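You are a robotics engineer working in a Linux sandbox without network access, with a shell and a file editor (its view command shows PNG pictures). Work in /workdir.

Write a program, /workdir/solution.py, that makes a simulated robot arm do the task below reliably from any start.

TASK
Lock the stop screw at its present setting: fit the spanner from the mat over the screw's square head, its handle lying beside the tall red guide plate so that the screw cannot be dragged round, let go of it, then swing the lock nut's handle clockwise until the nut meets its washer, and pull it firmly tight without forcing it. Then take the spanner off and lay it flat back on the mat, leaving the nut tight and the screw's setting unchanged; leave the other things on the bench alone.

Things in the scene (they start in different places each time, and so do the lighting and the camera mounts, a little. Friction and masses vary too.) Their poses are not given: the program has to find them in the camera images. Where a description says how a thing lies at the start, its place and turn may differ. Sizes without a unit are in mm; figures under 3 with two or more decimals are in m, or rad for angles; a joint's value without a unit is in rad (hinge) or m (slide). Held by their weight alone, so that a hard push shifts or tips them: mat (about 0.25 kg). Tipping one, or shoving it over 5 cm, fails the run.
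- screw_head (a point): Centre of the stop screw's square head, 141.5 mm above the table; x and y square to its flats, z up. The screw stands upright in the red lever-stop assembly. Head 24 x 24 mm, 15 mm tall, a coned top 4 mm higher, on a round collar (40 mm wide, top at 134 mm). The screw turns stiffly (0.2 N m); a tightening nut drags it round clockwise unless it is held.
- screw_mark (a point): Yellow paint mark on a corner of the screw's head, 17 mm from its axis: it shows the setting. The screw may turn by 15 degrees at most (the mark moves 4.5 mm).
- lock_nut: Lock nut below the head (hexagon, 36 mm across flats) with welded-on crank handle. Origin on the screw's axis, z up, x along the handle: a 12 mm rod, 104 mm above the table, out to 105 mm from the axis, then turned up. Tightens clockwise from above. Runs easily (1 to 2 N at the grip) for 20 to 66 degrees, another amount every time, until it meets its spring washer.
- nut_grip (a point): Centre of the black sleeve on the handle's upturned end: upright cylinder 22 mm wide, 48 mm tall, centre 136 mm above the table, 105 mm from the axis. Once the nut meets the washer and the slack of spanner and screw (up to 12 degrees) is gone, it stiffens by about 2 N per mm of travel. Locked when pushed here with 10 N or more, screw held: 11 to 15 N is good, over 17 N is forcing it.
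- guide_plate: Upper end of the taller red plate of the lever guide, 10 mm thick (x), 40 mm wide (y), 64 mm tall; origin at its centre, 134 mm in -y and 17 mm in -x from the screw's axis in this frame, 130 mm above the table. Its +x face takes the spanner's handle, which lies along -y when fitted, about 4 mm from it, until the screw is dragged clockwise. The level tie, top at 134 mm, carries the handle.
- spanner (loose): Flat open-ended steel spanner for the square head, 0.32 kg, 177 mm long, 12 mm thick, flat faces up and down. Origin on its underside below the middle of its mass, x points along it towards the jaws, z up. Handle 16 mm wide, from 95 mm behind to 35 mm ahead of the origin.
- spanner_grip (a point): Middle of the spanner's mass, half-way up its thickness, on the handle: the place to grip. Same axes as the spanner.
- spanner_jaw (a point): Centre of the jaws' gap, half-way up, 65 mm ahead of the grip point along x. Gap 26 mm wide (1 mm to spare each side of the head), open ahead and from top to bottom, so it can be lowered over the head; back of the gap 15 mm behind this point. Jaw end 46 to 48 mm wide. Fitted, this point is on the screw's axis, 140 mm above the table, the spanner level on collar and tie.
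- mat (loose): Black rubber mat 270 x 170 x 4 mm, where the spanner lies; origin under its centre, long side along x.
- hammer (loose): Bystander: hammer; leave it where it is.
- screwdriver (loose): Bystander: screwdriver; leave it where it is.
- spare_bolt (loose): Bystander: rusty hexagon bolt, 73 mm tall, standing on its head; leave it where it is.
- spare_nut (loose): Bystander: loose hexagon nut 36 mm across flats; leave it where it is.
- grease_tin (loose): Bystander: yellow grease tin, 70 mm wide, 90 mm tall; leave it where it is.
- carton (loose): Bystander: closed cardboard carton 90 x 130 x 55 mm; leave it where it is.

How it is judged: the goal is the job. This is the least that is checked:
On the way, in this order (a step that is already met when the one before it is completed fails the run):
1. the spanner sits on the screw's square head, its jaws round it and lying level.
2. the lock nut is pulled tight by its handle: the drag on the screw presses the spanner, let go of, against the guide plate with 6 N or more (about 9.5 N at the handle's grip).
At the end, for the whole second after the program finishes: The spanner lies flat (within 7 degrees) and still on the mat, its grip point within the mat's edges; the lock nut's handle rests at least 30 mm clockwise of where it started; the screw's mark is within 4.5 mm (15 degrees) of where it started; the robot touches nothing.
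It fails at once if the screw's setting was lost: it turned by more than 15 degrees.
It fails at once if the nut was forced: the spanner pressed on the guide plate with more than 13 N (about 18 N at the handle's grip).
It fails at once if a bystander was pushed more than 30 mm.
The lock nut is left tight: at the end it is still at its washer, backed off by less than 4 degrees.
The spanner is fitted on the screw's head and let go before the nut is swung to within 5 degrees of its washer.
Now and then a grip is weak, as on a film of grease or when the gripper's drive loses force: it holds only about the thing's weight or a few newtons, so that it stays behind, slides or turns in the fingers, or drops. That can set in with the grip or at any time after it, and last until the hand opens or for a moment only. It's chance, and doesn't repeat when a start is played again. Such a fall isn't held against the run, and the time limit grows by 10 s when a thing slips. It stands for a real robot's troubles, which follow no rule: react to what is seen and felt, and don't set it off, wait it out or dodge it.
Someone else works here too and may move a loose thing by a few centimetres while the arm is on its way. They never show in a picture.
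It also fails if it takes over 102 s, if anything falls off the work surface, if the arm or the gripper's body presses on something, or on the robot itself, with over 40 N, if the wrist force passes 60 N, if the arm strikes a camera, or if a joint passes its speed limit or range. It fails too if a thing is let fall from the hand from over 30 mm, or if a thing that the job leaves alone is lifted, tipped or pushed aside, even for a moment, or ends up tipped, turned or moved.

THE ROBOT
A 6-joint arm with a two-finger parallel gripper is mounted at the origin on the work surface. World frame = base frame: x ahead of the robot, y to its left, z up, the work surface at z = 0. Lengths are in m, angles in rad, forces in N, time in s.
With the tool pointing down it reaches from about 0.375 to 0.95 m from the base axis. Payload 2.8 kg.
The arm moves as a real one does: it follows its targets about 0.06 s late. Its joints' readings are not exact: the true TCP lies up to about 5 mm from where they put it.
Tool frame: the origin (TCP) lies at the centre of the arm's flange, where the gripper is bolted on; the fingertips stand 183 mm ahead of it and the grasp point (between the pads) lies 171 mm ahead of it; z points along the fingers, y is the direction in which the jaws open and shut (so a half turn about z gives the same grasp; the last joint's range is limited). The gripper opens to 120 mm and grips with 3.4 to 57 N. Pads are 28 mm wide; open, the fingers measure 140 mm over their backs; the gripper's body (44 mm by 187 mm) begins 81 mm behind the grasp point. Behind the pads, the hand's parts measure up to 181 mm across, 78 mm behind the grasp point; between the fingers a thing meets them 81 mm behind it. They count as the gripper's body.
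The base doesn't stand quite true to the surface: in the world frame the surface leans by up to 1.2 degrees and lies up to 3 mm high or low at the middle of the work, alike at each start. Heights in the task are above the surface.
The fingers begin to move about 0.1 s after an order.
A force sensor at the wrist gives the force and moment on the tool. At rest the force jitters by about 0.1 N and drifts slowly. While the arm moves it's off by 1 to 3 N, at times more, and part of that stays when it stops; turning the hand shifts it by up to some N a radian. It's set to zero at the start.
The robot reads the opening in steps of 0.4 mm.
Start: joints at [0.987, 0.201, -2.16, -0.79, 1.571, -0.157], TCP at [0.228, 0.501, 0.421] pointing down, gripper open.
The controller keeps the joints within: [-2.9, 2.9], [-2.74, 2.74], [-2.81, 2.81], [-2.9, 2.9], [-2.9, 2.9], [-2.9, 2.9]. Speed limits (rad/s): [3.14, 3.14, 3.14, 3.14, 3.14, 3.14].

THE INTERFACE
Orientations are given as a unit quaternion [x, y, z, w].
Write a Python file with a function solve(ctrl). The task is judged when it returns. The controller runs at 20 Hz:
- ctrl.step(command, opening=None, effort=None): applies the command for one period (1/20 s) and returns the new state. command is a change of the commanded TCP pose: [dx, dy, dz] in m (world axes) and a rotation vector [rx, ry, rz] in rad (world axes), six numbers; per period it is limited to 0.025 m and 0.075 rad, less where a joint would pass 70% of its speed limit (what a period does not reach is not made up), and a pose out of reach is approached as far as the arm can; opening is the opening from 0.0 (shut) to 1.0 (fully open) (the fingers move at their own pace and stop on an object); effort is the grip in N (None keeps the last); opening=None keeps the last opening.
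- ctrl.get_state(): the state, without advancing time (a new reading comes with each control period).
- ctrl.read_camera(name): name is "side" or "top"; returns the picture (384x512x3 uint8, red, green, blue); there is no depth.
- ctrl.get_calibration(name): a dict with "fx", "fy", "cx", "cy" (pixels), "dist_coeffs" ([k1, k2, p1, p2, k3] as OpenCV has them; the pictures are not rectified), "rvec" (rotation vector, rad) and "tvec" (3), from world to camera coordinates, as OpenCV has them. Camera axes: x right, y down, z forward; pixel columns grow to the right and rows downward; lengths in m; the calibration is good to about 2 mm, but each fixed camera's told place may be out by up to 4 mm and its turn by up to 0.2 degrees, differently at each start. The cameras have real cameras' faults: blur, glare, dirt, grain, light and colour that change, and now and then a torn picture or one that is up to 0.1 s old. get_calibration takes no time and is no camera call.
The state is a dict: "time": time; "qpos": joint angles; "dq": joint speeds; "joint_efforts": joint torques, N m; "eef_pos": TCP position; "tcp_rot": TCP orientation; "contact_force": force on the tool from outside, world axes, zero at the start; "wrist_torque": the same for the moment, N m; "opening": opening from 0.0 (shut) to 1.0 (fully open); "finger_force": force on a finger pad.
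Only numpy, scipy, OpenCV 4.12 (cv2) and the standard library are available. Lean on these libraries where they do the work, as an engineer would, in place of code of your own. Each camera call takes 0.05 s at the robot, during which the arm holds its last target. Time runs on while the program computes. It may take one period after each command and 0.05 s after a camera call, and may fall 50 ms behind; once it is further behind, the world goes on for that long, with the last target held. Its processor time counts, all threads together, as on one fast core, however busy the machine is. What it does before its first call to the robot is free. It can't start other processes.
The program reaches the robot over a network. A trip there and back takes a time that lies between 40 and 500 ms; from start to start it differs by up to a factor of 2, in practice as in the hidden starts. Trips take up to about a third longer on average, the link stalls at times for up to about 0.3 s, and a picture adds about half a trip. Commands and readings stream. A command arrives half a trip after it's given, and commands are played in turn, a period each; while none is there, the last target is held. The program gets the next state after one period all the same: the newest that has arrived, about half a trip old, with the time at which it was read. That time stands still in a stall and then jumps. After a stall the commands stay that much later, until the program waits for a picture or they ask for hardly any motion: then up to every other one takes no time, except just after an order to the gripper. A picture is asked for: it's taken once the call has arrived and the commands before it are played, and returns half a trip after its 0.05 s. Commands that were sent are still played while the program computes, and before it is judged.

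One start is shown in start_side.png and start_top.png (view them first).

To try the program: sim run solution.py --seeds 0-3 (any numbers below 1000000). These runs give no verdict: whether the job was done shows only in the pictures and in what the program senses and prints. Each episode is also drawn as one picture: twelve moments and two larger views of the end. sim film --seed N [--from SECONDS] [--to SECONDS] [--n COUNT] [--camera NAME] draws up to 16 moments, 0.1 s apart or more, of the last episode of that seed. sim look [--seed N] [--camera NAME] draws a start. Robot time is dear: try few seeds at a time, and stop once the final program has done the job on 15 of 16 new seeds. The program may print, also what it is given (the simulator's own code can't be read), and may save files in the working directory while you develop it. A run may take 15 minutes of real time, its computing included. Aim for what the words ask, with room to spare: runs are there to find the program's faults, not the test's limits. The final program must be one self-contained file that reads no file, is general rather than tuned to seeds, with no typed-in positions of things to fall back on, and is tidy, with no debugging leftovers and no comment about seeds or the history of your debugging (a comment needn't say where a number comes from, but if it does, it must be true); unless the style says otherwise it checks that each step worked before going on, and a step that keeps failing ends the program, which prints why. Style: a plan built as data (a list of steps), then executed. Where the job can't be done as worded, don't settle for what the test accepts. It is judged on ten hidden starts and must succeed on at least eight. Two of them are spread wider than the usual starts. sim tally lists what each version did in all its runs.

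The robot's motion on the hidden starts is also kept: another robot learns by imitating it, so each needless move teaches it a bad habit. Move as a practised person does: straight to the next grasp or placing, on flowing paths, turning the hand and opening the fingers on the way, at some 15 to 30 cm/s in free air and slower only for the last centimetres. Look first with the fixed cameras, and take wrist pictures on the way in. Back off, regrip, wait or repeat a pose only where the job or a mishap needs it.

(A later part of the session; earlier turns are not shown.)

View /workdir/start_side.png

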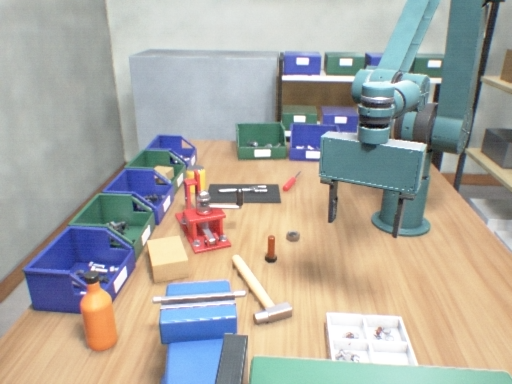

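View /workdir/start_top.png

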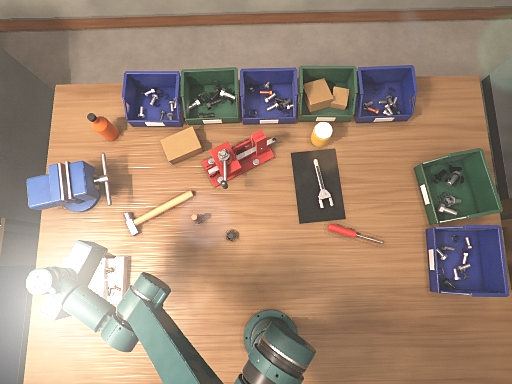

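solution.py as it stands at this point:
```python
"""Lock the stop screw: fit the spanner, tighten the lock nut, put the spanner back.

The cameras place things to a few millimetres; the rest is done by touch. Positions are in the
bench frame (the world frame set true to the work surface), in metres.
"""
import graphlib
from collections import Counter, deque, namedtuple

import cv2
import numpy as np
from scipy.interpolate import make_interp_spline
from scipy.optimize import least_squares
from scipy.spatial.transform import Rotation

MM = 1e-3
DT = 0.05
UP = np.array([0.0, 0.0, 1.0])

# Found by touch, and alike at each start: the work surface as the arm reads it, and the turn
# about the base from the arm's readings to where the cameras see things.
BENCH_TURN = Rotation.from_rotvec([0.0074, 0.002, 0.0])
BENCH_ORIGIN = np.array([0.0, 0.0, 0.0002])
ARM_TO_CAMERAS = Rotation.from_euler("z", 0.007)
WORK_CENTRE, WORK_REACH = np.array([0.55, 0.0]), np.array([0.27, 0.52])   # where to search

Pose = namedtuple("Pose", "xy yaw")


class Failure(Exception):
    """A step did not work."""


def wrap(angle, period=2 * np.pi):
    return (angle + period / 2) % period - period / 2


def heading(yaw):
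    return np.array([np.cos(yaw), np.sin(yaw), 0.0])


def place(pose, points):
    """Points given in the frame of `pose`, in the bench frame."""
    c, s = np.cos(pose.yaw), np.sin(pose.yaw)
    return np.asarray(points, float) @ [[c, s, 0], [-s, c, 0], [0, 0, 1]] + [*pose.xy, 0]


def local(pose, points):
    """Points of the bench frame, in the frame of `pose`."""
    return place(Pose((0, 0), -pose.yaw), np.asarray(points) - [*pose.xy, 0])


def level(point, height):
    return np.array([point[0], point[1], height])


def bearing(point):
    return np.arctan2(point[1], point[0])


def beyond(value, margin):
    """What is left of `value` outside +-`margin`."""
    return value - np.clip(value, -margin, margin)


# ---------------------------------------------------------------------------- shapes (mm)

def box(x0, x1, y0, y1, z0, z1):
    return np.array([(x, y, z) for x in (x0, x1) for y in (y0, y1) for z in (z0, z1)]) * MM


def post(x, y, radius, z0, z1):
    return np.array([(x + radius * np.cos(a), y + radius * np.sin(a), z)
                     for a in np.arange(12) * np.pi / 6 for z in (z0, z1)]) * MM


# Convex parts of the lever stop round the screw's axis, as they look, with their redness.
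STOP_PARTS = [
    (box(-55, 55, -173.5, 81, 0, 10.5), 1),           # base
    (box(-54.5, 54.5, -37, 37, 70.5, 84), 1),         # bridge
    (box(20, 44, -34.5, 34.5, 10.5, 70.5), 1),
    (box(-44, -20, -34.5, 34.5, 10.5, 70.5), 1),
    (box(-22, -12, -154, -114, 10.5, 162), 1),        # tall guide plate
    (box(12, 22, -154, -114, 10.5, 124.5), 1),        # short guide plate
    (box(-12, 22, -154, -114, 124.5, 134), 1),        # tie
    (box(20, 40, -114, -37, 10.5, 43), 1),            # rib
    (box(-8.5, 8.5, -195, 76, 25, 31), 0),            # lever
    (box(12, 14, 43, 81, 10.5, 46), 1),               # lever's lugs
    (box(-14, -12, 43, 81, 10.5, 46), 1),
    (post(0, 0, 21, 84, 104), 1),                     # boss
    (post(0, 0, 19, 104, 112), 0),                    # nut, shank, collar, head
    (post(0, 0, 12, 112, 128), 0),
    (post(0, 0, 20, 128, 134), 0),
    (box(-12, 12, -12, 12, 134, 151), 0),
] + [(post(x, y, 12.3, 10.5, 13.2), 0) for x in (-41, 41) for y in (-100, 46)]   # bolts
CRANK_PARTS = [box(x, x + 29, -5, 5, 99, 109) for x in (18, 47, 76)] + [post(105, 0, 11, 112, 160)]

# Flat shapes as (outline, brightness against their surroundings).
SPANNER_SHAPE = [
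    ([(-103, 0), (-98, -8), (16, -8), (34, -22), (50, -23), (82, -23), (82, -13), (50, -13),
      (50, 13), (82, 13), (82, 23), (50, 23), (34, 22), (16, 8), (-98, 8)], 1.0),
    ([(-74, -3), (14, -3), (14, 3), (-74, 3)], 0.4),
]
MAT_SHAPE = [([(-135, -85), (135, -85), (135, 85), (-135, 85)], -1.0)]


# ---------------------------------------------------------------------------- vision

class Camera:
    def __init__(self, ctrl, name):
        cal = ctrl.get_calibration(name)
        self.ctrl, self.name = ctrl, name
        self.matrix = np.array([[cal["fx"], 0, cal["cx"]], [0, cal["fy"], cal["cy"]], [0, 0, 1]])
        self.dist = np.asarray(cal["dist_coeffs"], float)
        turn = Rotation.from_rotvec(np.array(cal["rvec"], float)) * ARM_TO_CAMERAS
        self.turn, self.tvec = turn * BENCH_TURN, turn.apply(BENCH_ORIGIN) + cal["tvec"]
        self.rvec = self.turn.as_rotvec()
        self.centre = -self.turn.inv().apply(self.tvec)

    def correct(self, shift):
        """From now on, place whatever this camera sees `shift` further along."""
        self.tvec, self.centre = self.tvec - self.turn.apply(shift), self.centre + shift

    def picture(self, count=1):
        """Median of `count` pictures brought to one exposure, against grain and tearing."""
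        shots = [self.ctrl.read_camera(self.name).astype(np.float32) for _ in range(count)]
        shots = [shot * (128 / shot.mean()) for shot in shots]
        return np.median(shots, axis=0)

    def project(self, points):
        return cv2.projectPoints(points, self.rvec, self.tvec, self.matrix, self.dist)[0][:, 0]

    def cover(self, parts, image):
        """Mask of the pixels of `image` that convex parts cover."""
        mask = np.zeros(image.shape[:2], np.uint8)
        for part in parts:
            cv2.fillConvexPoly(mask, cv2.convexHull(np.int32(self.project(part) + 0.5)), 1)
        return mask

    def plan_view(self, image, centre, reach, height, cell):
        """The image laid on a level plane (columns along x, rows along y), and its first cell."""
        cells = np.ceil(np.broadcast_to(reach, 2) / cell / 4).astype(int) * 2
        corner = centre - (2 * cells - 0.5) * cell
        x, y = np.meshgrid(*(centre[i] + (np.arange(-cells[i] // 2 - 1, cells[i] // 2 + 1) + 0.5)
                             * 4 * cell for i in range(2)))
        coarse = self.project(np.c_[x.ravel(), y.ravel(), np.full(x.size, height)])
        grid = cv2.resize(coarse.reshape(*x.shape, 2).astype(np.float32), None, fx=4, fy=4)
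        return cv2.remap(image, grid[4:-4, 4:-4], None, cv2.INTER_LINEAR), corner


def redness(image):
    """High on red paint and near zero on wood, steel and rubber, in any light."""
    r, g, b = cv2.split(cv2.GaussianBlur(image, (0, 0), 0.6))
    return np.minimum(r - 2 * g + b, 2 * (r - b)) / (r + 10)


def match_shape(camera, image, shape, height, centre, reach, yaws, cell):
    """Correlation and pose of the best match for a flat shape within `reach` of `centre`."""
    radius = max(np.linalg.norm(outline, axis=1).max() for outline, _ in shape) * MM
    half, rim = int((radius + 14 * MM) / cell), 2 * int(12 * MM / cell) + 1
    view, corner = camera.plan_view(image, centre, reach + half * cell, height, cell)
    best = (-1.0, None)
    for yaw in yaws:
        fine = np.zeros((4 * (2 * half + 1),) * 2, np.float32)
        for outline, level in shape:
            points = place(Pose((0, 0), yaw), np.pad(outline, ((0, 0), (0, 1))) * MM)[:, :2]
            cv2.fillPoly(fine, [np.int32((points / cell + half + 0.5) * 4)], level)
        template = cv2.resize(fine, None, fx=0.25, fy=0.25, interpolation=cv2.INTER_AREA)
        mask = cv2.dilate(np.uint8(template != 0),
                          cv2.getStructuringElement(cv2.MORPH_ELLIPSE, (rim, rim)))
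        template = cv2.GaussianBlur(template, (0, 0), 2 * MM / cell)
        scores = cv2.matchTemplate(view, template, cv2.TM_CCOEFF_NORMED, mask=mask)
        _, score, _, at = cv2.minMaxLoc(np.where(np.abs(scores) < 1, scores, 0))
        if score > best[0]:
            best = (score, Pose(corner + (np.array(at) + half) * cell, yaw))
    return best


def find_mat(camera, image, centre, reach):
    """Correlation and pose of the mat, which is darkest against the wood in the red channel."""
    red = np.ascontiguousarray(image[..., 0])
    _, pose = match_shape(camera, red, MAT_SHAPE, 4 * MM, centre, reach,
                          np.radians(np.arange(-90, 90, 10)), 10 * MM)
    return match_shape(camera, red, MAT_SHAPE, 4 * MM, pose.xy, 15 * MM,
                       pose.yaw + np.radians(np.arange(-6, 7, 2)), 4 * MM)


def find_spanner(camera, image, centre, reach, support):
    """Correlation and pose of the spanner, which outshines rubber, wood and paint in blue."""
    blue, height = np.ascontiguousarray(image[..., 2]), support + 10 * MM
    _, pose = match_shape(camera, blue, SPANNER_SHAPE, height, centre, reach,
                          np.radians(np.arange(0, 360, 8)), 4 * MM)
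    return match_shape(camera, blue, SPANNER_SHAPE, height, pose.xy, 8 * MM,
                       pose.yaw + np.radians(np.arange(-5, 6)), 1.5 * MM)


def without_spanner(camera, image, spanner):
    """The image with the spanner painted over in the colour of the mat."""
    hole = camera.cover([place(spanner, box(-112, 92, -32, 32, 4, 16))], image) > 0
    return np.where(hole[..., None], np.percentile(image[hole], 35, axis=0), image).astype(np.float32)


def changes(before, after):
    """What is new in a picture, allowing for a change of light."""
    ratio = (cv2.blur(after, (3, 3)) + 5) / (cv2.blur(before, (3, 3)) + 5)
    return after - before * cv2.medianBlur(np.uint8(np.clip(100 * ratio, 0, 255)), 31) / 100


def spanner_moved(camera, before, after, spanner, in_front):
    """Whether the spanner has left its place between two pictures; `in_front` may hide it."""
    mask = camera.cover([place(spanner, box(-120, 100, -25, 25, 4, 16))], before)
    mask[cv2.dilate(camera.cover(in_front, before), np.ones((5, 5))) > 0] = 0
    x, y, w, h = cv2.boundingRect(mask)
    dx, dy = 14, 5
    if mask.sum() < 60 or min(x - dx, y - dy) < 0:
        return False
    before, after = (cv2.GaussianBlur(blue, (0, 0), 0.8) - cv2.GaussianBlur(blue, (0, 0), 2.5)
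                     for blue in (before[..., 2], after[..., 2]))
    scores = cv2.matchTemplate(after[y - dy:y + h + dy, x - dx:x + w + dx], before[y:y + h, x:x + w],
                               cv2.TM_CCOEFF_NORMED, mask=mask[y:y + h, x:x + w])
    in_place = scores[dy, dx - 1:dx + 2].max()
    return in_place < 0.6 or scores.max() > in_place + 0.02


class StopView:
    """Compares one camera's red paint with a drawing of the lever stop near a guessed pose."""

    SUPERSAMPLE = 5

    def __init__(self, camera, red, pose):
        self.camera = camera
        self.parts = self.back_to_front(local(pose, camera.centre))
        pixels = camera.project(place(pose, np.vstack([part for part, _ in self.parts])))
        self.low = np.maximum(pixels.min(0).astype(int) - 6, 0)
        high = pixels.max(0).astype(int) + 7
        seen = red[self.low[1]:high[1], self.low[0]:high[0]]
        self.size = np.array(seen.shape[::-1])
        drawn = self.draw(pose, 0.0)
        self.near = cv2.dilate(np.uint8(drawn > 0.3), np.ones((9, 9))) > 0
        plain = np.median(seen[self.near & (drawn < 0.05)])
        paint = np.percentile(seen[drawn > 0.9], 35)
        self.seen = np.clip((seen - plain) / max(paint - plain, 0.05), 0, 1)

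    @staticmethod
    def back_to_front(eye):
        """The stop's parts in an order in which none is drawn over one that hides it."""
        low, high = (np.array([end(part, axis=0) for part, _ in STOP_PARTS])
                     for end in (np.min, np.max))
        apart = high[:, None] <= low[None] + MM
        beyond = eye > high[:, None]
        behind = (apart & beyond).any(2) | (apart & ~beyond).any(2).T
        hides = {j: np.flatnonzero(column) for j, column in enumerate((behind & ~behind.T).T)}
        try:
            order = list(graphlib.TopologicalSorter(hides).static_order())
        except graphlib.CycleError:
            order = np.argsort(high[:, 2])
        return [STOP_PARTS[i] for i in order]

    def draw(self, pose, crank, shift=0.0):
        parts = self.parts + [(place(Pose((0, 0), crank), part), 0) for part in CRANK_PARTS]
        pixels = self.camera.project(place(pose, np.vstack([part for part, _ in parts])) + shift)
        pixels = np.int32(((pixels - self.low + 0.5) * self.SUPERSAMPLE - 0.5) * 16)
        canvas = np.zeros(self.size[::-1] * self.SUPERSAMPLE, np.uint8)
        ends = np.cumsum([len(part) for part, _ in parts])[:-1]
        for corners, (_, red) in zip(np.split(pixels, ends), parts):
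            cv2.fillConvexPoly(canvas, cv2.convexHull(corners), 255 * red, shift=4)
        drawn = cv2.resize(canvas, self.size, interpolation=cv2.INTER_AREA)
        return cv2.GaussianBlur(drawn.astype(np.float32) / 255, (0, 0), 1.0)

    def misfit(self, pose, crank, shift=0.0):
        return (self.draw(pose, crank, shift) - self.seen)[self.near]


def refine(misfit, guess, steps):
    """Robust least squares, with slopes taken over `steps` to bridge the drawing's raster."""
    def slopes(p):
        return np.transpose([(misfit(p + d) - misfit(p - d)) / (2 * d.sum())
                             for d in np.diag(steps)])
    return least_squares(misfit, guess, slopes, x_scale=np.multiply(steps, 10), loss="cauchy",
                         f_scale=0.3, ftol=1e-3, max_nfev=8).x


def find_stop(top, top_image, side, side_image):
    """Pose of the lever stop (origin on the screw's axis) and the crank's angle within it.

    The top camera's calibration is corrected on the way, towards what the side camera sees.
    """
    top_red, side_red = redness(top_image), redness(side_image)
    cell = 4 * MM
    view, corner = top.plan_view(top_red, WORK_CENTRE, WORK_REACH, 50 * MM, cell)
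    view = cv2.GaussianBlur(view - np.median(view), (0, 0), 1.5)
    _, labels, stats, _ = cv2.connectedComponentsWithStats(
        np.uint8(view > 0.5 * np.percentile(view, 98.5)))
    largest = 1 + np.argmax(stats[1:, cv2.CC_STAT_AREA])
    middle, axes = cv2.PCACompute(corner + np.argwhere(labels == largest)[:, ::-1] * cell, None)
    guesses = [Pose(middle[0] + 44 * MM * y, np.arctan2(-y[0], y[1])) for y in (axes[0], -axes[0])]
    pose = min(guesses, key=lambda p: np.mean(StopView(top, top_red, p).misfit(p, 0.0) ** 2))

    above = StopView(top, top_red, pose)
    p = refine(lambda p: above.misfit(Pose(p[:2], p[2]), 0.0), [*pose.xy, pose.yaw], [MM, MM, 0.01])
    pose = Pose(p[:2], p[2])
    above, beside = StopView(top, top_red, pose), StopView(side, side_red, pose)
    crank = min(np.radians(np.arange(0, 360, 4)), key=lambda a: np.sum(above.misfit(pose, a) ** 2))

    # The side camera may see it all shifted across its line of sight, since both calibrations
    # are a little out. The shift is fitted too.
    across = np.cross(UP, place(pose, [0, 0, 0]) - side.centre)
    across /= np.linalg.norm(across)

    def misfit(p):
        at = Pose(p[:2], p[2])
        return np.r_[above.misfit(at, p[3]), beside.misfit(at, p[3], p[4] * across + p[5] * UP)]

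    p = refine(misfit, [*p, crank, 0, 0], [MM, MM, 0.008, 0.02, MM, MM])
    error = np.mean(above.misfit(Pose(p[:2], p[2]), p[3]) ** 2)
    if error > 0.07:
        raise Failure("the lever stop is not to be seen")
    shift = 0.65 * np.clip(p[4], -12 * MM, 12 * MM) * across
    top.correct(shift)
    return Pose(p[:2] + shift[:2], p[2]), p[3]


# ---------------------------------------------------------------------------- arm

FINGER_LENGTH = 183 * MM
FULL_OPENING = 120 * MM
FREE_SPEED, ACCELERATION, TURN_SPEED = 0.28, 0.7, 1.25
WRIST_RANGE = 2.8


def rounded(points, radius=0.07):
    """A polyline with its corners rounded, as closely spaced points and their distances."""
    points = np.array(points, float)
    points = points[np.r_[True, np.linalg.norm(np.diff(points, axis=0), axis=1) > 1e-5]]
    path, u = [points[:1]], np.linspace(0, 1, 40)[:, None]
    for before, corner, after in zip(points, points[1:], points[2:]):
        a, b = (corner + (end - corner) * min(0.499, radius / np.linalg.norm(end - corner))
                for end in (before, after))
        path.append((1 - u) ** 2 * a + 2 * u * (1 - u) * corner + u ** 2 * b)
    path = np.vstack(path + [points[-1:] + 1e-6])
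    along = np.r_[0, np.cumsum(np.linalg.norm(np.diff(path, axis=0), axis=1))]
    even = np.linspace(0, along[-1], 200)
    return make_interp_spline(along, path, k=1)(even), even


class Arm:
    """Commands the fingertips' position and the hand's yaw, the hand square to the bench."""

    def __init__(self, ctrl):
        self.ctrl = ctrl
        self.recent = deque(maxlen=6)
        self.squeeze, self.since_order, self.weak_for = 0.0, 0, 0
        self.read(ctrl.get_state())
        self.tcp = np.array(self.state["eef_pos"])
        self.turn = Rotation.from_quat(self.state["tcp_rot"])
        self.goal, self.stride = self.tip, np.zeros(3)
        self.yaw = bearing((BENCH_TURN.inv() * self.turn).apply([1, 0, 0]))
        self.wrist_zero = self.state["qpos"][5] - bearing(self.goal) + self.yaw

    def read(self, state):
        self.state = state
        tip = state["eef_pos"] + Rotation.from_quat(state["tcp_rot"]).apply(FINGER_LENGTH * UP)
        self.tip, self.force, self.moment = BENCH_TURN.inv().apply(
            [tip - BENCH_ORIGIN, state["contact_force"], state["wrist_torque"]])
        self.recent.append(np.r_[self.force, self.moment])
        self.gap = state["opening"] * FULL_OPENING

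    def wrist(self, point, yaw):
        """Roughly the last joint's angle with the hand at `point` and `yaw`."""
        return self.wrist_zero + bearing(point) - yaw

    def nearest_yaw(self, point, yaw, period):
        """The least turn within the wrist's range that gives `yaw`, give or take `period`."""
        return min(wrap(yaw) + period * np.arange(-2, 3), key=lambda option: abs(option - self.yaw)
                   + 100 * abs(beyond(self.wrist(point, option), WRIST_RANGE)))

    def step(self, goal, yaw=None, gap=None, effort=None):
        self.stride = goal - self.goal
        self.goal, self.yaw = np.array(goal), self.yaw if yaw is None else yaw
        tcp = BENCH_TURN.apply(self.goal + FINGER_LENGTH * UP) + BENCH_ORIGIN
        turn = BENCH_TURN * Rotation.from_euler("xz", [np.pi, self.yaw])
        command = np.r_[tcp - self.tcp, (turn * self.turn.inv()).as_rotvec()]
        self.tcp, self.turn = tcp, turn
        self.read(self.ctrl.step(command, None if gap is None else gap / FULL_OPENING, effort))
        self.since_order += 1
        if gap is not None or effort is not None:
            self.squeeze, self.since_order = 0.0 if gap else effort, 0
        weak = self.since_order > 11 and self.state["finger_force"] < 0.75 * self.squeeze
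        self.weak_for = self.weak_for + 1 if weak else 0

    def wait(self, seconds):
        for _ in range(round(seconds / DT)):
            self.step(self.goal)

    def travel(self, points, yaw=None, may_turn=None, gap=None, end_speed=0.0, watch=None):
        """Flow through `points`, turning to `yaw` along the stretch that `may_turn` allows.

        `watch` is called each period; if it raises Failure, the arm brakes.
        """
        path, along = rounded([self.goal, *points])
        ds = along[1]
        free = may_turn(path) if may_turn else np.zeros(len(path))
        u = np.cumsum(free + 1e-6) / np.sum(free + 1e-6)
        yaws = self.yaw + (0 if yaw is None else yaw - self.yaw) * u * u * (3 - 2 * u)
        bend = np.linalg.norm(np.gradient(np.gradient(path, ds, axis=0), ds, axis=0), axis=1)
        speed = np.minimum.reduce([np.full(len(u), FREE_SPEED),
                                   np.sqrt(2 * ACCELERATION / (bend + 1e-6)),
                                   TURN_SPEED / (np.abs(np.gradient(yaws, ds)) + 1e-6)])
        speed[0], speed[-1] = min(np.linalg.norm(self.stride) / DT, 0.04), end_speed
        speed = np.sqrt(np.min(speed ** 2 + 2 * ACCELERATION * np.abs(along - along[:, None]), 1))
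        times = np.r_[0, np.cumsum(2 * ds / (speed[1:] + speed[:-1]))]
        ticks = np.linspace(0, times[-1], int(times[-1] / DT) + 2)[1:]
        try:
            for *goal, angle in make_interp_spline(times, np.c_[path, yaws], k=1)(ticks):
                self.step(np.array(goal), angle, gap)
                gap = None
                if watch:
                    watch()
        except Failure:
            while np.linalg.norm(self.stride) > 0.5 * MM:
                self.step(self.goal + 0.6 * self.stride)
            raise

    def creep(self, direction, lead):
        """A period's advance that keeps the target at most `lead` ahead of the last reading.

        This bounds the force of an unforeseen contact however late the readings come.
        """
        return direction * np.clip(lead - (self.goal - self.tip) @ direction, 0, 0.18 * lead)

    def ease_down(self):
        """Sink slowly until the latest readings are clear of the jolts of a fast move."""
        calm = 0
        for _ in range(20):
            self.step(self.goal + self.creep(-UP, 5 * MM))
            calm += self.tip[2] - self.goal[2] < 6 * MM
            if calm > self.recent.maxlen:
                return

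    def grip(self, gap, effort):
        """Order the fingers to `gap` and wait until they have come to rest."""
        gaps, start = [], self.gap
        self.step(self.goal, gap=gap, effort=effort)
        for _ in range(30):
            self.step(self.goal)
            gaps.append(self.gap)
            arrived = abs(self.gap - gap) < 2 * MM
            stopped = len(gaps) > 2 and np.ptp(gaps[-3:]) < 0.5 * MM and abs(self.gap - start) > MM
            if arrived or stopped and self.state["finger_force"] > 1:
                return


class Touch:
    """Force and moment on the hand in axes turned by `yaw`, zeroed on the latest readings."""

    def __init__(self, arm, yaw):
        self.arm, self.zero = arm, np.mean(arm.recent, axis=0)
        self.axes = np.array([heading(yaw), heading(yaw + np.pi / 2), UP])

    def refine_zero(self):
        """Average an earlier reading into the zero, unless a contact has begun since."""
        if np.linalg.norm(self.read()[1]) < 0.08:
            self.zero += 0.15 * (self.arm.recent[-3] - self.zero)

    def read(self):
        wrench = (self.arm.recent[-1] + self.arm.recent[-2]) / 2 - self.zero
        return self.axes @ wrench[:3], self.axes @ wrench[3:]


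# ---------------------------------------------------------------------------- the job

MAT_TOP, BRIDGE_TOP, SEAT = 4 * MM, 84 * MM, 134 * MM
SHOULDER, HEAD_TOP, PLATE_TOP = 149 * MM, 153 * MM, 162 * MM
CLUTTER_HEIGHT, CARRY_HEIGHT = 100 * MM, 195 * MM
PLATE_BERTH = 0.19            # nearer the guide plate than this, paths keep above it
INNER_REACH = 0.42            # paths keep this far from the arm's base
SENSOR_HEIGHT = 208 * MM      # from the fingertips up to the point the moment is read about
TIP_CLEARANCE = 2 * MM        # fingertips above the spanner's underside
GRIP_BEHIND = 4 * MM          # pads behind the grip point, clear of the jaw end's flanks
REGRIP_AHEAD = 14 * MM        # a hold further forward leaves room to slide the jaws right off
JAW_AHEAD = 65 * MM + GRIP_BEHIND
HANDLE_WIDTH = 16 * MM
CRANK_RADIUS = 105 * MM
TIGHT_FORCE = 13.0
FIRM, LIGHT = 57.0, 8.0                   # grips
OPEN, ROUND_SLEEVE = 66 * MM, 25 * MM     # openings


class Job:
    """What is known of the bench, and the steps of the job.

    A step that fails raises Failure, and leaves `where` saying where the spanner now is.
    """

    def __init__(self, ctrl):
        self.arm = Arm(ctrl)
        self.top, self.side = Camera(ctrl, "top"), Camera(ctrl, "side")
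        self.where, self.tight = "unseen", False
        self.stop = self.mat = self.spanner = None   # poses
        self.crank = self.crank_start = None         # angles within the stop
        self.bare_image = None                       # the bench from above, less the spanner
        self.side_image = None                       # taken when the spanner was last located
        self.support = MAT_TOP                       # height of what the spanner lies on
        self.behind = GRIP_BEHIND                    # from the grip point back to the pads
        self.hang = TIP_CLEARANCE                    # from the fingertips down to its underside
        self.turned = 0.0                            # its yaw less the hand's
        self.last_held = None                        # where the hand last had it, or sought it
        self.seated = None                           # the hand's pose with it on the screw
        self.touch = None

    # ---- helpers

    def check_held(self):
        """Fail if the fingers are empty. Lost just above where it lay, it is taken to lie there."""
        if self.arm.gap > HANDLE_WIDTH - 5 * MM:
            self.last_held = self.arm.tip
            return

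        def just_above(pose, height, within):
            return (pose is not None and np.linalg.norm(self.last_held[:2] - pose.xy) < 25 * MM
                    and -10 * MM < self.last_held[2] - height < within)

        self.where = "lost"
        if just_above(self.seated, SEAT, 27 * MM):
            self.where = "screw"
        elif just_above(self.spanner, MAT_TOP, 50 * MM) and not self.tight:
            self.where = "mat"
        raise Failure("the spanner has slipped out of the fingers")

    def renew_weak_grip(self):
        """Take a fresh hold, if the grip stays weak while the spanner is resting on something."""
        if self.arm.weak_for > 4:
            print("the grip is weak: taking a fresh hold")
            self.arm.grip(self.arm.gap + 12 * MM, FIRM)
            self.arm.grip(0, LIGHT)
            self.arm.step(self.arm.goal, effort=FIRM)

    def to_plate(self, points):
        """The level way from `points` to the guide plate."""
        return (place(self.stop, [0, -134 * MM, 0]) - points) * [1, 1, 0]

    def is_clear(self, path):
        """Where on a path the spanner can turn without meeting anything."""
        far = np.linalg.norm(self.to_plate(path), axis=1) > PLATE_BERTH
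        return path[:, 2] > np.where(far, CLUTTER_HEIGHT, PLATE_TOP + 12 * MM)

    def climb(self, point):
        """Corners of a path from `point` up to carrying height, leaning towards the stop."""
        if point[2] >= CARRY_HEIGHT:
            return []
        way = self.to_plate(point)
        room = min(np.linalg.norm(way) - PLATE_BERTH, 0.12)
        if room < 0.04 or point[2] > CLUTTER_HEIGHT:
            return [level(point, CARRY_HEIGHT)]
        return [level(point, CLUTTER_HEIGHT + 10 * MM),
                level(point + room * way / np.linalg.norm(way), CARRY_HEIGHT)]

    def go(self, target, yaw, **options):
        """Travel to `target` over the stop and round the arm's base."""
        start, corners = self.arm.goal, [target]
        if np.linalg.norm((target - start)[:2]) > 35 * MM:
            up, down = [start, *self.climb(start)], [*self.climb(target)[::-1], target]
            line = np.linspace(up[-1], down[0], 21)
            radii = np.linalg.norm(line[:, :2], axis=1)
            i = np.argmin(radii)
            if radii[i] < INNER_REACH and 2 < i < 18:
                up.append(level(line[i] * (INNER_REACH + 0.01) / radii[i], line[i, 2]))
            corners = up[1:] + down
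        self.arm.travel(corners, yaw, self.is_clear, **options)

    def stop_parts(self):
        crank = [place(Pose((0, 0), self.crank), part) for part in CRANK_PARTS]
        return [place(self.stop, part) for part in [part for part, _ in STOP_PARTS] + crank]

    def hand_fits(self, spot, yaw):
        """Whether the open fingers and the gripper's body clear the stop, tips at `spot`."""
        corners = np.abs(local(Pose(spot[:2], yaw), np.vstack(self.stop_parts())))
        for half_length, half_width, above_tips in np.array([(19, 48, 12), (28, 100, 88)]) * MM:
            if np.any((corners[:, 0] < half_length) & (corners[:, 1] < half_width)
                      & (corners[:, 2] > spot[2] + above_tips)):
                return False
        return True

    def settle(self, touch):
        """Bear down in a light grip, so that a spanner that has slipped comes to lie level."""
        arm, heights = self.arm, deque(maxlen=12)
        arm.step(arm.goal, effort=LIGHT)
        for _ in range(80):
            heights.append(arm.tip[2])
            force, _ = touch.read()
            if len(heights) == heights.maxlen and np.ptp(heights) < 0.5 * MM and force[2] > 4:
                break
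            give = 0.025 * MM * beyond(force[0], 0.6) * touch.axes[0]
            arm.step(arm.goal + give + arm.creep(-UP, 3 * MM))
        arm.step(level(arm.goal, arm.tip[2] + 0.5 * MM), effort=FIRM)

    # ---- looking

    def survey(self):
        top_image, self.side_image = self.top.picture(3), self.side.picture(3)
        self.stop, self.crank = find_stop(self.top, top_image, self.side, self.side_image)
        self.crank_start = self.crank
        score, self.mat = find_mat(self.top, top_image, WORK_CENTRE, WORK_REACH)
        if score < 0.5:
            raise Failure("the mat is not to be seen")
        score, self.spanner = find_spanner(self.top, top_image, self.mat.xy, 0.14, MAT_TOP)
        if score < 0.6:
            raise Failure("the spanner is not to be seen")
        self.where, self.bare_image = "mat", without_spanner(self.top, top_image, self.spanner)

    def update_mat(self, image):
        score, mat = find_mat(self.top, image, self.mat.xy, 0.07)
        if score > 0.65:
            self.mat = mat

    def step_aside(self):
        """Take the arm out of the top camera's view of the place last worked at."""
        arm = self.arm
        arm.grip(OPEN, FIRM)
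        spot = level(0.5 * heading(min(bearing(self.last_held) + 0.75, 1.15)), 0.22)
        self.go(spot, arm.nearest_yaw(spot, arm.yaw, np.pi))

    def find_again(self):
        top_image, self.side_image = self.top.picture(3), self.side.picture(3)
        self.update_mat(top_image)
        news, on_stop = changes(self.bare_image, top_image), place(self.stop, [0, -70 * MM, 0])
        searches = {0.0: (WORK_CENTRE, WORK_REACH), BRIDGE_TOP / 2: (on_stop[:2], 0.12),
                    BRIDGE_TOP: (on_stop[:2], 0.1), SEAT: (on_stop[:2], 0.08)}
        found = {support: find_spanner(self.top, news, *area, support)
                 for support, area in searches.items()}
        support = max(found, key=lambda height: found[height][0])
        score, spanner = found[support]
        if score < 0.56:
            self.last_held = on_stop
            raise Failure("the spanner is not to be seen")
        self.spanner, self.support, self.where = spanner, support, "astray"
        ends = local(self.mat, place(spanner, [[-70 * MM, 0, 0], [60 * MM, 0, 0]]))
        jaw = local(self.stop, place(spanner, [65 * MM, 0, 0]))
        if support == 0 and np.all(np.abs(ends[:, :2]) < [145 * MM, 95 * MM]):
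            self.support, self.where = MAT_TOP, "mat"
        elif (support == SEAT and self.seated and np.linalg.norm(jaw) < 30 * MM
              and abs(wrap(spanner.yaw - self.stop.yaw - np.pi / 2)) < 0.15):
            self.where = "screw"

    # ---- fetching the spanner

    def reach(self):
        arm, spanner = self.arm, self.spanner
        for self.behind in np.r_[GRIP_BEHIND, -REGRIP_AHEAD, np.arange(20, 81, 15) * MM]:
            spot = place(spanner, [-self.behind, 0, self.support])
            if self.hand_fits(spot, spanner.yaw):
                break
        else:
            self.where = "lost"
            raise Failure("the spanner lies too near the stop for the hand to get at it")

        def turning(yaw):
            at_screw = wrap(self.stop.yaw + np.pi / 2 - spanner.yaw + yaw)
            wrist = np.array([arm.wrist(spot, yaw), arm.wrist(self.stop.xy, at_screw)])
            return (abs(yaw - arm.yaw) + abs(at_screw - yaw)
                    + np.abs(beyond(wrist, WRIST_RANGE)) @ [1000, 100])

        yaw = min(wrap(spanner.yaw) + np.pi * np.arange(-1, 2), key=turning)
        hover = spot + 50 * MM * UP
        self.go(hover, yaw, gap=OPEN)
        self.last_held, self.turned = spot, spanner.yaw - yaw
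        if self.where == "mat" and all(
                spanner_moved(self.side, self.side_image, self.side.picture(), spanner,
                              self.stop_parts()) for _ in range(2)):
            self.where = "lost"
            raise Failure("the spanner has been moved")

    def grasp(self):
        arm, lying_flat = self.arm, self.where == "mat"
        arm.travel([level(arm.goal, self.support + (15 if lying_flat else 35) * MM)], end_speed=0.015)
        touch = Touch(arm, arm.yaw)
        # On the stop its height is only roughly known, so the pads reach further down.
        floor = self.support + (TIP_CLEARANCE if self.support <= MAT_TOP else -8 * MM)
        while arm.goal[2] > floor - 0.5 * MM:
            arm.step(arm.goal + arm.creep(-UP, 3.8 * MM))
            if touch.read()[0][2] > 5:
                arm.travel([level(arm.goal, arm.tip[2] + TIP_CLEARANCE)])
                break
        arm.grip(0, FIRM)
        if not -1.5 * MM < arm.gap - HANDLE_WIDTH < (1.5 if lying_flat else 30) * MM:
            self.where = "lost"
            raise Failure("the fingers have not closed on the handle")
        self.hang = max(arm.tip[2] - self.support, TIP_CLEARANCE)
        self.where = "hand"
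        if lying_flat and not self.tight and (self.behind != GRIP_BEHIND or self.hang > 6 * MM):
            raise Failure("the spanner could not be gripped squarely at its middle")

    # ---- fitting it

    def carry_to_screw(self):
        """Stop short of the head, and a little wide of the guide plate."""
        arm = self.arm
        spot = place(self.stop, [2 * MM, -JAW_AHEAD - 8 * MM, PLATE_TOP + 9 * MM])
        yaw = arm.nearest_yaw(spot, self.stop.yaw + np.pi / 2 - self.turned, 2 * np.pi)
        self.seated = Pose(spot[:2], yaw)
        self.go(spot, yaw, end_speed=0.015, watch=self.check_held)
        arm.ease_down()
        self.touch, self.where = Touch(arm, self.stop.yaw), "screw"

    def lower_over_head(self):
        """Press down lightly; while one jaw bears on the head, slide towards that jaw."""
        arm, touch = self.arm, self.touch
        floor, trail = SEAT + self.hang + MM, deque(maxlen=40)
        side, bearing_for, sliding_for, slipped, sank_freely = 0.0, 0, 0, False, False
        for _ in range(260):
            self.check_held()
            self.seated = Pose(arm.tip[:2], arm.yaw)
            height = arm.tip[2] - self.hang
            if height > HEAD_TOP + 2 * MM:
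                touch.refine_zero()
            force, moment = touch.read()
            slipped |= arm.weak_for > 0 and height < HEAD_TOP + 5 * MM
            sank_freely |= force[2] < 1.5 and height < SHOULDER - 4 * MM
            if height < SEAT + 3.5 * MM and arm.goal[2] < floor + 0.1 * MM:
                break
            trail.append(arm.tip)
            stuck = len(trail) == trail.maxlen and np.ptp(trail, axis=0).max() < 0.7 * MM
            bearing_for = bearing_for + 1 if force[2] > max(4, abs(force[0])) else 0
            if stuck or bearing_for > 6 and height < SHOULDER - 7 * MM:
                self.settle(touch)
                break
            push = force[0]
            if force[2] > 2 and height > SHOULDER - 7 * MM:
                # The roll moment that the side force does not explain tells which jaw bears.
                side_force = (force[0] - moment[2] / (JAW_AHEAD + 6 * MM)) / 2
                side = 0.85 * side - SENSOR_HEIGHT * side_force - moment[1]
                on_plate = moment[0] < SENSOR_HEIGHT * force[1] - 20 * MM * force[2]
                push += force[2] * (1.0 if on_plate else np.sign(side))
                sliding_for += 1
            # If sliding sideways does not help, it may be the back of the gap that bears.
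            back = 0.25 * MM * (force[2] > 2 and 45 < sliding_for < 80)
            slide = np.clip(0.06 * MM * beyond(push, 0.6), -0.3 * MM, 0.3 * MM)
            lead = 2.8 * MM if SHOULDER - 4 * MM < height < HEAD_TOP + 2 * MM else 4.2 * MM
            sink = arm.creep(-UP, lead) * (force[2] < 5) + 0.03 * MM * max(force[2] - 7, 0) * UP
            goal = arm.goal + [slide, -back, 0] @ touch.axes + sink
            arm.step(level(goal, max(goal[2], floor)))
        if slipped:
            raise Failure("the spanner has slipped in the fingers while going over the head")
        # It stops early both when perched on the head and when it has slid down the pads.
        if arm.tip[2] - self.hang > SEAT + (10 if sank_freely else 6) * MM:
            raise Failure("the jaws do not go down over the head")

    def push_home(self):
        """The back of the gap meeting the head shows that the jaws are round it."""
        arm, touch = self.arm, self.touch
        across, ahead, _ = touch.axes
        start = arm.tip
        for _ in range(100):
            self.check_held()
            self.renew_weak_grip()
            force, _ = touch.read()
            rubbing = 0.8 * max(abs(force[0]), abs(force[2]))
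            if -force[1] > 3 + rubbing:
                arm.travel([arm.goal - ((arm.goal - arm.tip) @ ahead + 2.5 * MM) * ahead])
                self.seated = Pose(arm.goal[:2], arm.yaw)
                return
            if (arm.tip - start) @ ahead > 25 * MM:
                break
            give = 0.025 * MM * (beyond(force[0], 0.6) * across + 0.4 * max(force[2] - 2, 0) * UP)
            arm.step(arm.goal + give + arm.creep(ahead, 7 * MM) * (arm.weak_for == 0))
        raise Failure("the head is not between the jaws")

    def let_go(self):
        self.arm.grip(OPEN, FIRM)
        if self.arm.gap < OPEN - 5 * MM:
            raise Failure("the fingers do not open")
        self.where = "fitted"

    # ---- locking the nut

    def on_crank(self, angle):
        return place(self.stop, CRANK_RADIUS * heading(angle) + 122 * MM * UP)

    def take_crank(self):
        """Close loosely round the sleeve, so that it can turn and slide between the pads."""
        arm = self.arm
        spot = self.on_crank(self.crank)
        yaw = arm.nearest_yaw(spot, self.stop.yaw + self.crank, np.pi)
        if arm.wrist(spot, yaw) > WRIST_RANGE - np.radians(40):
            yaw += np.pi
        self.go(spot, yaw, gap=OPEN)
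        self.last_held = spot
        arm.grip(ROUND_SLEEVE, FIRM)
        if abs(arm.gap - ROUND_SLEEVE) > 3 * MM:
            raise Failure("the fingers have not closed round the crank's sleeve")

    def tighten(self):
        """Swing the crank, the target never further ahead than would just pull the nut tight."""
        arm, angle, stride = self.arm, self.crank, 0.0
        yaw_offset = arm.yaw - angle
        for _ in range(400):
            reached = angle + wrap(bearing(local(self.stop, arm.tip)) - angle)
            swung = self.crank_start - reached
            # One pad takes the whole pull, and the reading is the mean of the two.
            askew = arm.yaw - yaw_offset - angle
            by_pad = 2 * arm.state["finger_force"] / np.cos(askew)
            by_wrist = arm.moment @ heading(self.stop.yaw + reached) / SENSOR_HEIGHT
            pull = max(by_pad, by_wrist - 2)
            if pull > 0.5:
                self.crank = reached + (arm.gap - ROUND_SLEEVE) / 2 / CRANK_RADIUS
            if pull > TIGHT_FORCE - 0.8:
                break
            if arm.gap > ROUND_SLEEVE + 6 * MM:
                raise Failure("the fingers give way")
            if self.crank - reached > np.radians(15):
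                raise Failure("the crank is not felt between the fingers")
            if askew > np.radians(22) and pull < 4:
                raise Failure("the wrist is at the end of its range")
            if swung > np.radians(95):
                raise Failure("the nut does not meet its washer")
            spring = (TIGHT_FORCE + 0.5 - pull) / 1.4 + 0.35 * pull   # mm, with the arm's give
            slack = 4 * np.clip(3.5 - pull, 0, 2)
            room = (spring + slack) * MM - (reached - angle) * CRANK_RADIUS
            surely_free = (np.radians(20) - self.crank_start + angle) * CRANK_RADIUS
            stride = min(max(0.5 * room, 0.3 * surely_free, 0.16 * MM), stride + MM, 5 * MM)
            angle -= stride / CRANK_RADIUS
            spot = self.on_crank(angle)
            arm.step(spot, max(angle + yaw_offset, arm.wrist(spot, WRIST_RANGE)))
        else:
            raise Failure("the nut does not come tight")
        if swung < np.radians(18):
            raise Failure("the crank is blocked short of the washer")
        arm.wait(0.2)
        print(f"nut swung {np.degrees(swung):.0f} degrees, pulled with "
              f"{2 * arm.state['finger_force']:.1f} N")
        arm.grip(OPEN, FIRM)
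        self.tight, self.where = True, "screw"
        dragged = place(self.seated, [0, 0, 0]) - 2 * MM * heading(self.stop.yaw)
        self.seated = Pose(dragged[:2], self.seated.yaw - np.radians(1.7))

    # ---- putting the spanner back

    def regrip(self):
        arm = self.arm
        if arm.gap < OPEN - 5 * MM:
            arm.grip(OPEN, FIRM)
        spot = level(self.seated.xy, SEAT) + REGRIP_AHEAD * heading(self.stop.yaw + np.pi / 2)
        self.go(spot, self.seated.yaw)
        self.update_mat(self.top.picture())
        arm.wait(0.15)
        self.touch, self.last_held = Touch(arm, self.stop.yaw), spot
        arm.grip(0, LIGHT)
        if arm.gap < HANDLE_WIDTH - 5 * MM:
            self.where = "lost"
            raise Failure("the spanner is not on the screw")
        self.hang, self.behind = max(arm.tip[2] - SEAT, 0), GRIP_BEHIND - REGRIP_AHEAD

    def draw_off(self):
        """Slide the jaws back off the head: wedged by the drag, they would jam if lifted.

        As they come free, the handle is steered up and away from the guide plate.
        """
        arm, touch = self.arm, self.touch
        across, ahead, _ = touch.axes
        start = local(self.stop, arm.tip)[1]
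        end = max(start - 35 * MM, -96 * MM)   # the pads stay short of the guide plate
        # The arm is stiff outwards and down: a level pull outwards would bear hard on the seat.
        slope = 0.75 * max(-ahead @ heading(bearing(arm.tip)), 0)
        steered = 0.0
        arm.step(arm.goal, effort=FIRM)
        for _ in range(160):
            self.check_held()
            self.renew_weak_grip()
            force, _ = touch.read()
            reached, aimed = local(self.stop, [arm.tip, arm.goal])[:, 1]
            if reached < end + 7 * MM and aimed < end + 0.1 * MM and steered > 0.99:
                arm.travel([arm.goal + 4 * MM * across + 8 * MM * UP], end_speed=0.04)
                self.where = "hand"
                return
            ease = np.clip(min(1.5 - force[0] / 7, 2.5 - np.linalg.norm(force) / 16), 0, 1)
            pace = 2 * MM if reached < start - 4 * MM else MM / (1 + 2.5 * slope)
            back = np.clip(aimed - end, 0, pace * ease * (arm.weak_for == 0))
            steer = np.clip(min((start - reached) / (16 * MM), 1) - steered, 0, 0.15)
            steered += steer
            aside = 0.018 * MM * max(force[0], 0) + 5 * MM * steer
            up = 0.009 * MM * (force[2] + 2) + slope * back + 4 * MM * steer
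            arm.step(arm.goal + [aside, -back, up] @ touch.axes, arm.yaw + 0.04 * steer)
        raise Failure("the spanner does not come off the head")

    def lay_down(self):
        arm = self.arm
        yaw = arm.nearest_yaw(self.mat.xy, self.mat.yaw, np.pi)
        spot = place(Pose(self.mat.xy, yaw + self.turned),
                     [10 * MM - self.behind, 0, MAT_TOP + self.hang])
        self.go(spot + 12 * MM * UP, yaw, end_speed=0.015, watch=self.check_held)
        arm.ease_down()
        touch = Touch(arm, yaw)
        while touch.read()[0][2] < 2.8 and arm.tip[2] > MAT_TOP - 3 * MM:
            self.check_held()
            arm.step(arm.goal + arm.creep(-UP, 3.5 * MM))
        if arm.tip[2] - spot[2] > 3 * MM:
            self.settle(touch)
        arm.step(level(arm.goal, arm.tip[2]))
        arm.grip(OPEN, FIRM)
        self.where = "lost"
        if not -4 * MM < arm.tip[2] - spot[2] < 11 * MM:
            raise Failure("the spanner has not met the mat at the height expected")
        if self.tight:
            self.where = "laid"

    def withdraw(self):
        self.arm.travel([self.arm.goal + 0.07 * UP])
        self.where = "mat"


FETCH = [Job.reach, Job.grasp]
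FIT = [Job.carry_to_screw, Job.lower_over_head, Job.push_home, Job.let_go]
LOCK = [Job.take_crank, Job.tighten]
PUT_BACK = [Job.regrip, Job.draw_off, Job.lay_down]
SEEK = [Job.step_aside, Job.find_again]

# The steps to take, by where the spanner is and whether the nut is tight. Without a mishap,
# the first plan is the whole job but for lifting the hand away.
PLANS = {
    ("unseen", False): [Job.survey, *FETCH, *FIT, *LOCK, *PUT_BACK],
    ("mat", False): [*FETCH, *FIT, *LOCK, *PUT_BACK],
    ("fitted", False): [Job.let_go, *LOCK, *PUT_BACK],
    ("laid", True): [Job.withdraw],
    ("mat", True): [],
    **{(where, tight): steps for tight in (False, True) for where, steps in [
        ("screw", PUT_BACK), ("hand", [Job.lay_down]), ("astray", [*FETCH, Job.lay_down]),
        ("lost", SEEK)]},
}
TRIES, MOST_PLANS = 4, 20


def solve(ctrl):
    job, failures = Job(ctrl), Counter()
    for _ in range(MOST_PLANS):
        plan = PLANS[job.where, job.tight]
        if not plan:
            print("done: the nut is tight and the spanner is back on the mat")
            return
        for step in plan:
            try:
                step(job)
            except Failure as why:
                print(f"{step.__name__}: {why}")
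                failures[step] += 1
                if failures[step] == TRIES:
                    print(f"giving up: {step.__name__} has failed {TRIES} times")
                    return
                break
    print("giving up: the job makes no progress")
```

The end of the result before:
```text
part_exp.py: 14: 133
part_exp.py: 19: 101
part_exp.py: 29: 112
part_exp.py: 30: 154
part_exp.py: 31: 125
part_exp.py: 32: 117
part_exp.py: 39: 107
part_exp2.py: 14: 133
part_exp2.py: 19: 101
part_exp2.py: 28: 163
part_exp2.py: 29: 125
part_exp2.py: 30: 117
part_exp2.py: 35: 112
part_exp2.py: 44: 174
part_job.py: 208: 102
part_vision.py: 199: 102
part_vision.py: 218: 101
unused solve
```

```bash
cd /workdir && python3 - <<'EOF'
import re
def sub(path, old, new):
    s=open(path).read(); assert s.count(old)==1,(path,old,s.count(old)); open(path,'w').write(s.replace(old,new))
sub('part_vision.py','''    return np.where(hole[..., None], np.percentile(image[hole], 35, axis=0), image).astype(np.float32)
''','''    rubber = np.percentile(image[hole], 35, axis=0)
    return np.where(hole[..., None], rubber, image).astype(np.float32)
''')
sub('part_vision.py','''    scores = cv2.matchTemplate(after[y - dy:y + h + dy, x - dx:x + w + dx], before[y:y + h, x:x + w],
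                               cv2.TM_CCOEFF_NORMED, mask=mask[y:y + h, x:x + w])
''','''    patch, window = np.s_[y:y + h, x:x + w], np.s_[y - dy:y + h + dy, x - dx:x + w + dx]
    scores = cv2.matchTemplate(after[window], before[patch], cv2.TM_CCOEFF_NORMED, mask=mask[patch])
''')
sub('part_vision.py','for outline, level in shape:','for outline, brightness in shape:')
sub('part_vision.py','half + 0.5) * 4)], level)','half + 0.5) * 4)], brightness)')
sub('part_vision.py','''        beyond = eye > high[:, None]
        behind = (apart & beyond).any(2) | (apart & ~beyond).any(2).T
''','''        eye_past = eye > high[:, None]
        behind = (apart & eye_past).any(2) | (apart & ~eye_past).any(2).T
''')
sub('part_job.py','''        arm.travel([level(arm.goal, self.support + (15 if lying_flat else 35) * MM)], end_speed=0.015)
''','''        slow_from = self.support + (15 if lying_flat else 35) * MM
        arm.travel([level(arm.goal, slow_from)], end_speed=0.015)
''')
EOF
cat part_vision.py part_arm.py part_job.py > solution.py; awk 'length>100' solution.py
python3 - <<'EOF'
import sys; sys.path.insert(0,'/workdir')
import numpy as np, solution as S
from scipy.spatial.transform import Rotation as R
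class C:
    def __init__(s): s.p=np.array([.6,0,.305]); s.r=R.from_euler('xz',[np.pi,0]); s.cmd=[]
    def get_state(s): return dict(eef_pos=s.p.copy(),tcp_rot=s.r.as_quat(),qpos=np.zeros(6),contact_force=np.zeros(3),wrist_torque=np.zeros(3),opening=.5,finger_force=0)
    def step(s,c,o,e): s.cmd.append(c); s.p=s.p+c[:3]; s.r=R.from_rotvec(c[3:])*s.r; return s.get_state()
for d in (0,1e-6,2e-5,1e-4,1e-3,5e-3,2e-2):
    c=C(); a=S.Arm(c); a.step(a.goal); c.cmd=[]
    a.travel([a.goal+[d,0,0]], a.yaw+np.pi, lambda p: np.zeros(len(p),bool))
    m=np.array(c.cmd); print(d,len(m),np.abs(m[:,5]).max().round(4),m[:,5].sum().round(3), np.abs(m[:3,5]).round(4))
EOF
```

```text
0 51 0.0617 3.142 [0.0609 0.0617 0.0616]
1e-06 51 0.0617 3.142 [0.0609 0.0617 0.0616]
2e-05 51 0.0617 3.142 [0.0609 0.0617 0.0616]
0.0001 51 0.0617 3.142 [0.0609 0.0617 0.0616]
0.001 51 0.0618 3.142 [0.0572 0.0618 0.0618]
0.005 51 0.0623 3.142 [0.0468 0.0623 0.0623]
0.02 52 0.0621 3.142 [0.0205 0.0621 0.0621]
```

```bash
cd /workdir && md5sum solution.py && sim run solution.py --seeds 100-103
```

```text
746e806265effbbd39acf22c7f400ad9  solution.py
seed 100: ran (34.87 s, 0.31 s of it while the program computed)
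  peaks (forces smoothed over 0.04 s; joint_speed as a share of its limit): {'wrist_N': 30.65, 'joint_speed': 0.53}
  printed:
    nut swung 50 degrees, pulled with 12.8 N
    done: the nut is tight and the spanner is back on the mat
seed 101: ran (34.53 s, 0.34 s of it while the program computed)
  peaks (forces smoothed over 0.04 s; joint_speed as a share of its limit): {'wrist_N': 21.74, 'joint_speed': 0.53}
  printed:
    nut swung 79 degrees, pulled with 12.8 N
    done: the nut is tight and the spanner is back on the mat
seed 102: ran (36.13 s, 0.34 s of it while the program computed)
  peaks (forces smoothed over 0.04 s; joint_speed as a share of its limit): {'wrist_N': 35.13, 'joint_speed': 0.54}
  printed:
    nut swung 54 degrees, pulled with 12.9 N
    done: the nut is tight and the spanner is back on the mat
seed 103: ran (33.44 s, 0.33 s of it while the program computed)
  peaks (forces smoothed over 0.04 s; joint_speed as a share of its limit): {'wrist_N': 19.6, 'joint_speed': 0.32}
  printed:
    nut swung 37 degrees, pulled with 13.7 N
    done: the nut is tight and the spanner is back on the mat
seed 100 drawn, picture: /workdir/pics/film_71_100.png
seed 101 drawn, picture: /workdir/pics/film_71_101.png
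seed 102 drawn, picture: /workdir/pics/film_71_102.png
seed 103 drawn, picture: /workdir/pics/film_71_103.png
4 run
```

View /workdir/pics/film_71_101.png

```bash
cd /workdir && sim run solution.py --seeds 104-107
```

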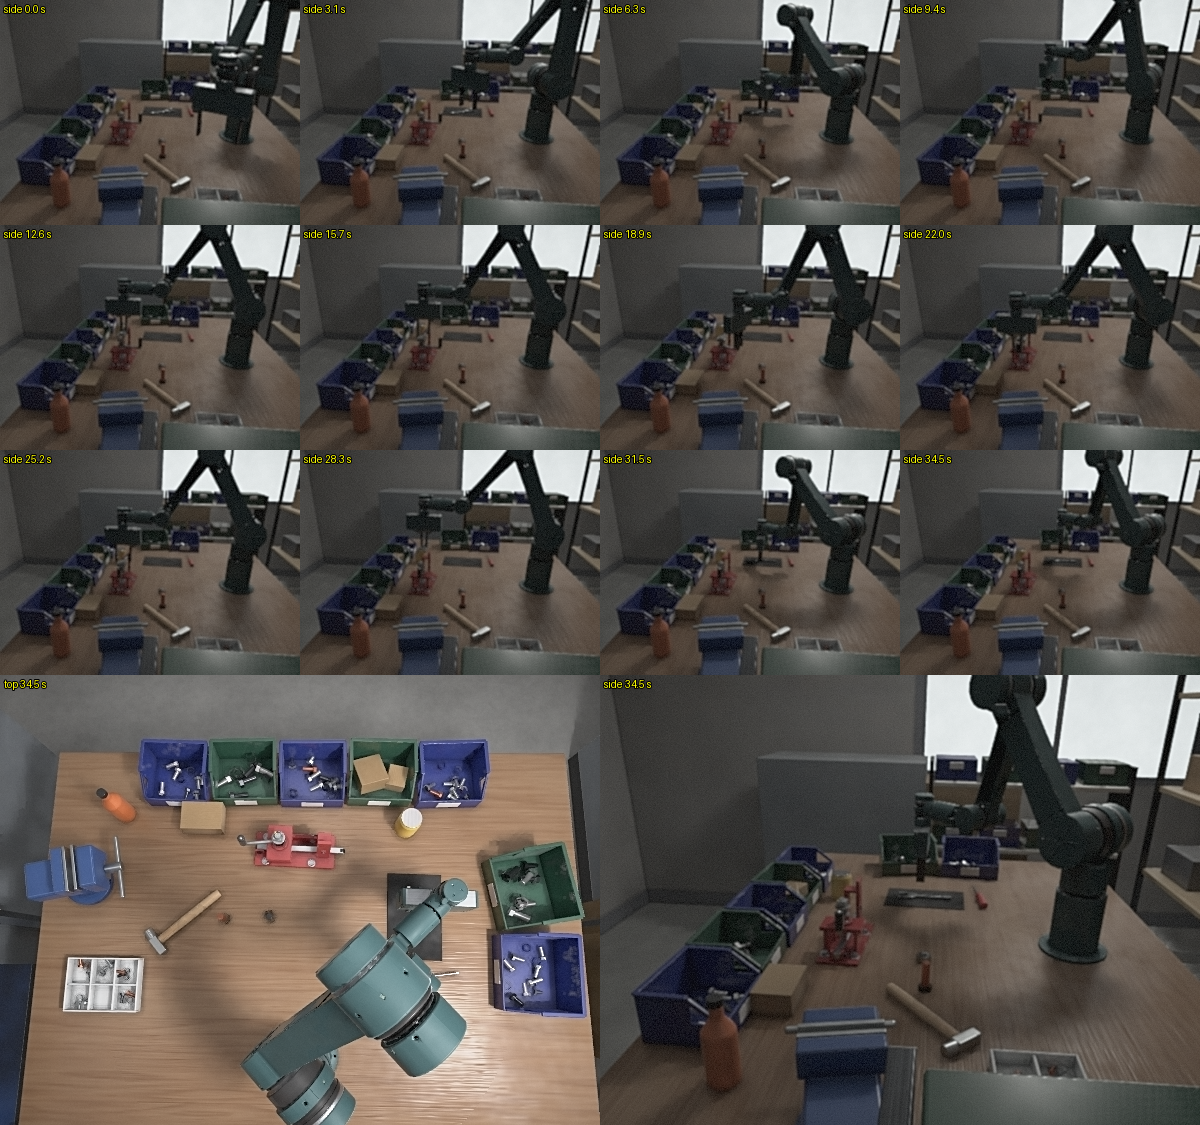

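```text
seed 104: ran (35.46 s, 0.28 s of it while the program computed)
  peaks (forces smoothed over 0.04 s; joint_speed as a share of its limit): {'wrist_N': 26.9, 'joint_speed': 0.37}
  printed:
    nut swung 78 degrees, pulled with 12.7 N
    done: the nut is tight and the spanner is back on the mat
seed 105: ran (7.42 s, 0.42 s of it while the program computed)
  peaks (forces smoothed over 0.04 s; joint_speed as a share of its limit): {'wrist_N': 0.04, 'joint_speed': 0.0}
  printed:
    survey: the lever stop is not to be seen
    survey: the lever stop is not to be seen
    survey: the lever stop is not to be seen
    survey: the lever stop is not to be seen
    giving up: survey has failed 4 times
seed 106: ran (31.72 s, 0.29 s of it while the program computed)
  peaks (forces smoothed over 0.04 s; joint_speed as a share of its limit): {'wrist_N': 27.77, 'joint_speed': 0.53}
  printed:
    nut swung 32 degrees, pulled with 12.6 N
    done: the nut is tight and the spanner is back on the mat
seed 107: ran (35.52 s, 0.28 s of it while the program computed)
  peaks (forces smoothed over 0.04 s; joint_speed as a share of its limit): {'wrist_N': 24.96, 'joint_speed': 0.46}
  printed:
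    nut swung 75 degrees, pulled with 13.7 N
    done: the nut is tight and the spanner is back on the mat
seed 104 drawn, picture: /workdir/pics/film_75_104.png
seed 106 drawn, picture: /workdir/pics/film_75_106.png
seed 107 drawn, picture: /workdir/pics/film_75_107.png
4 run
```

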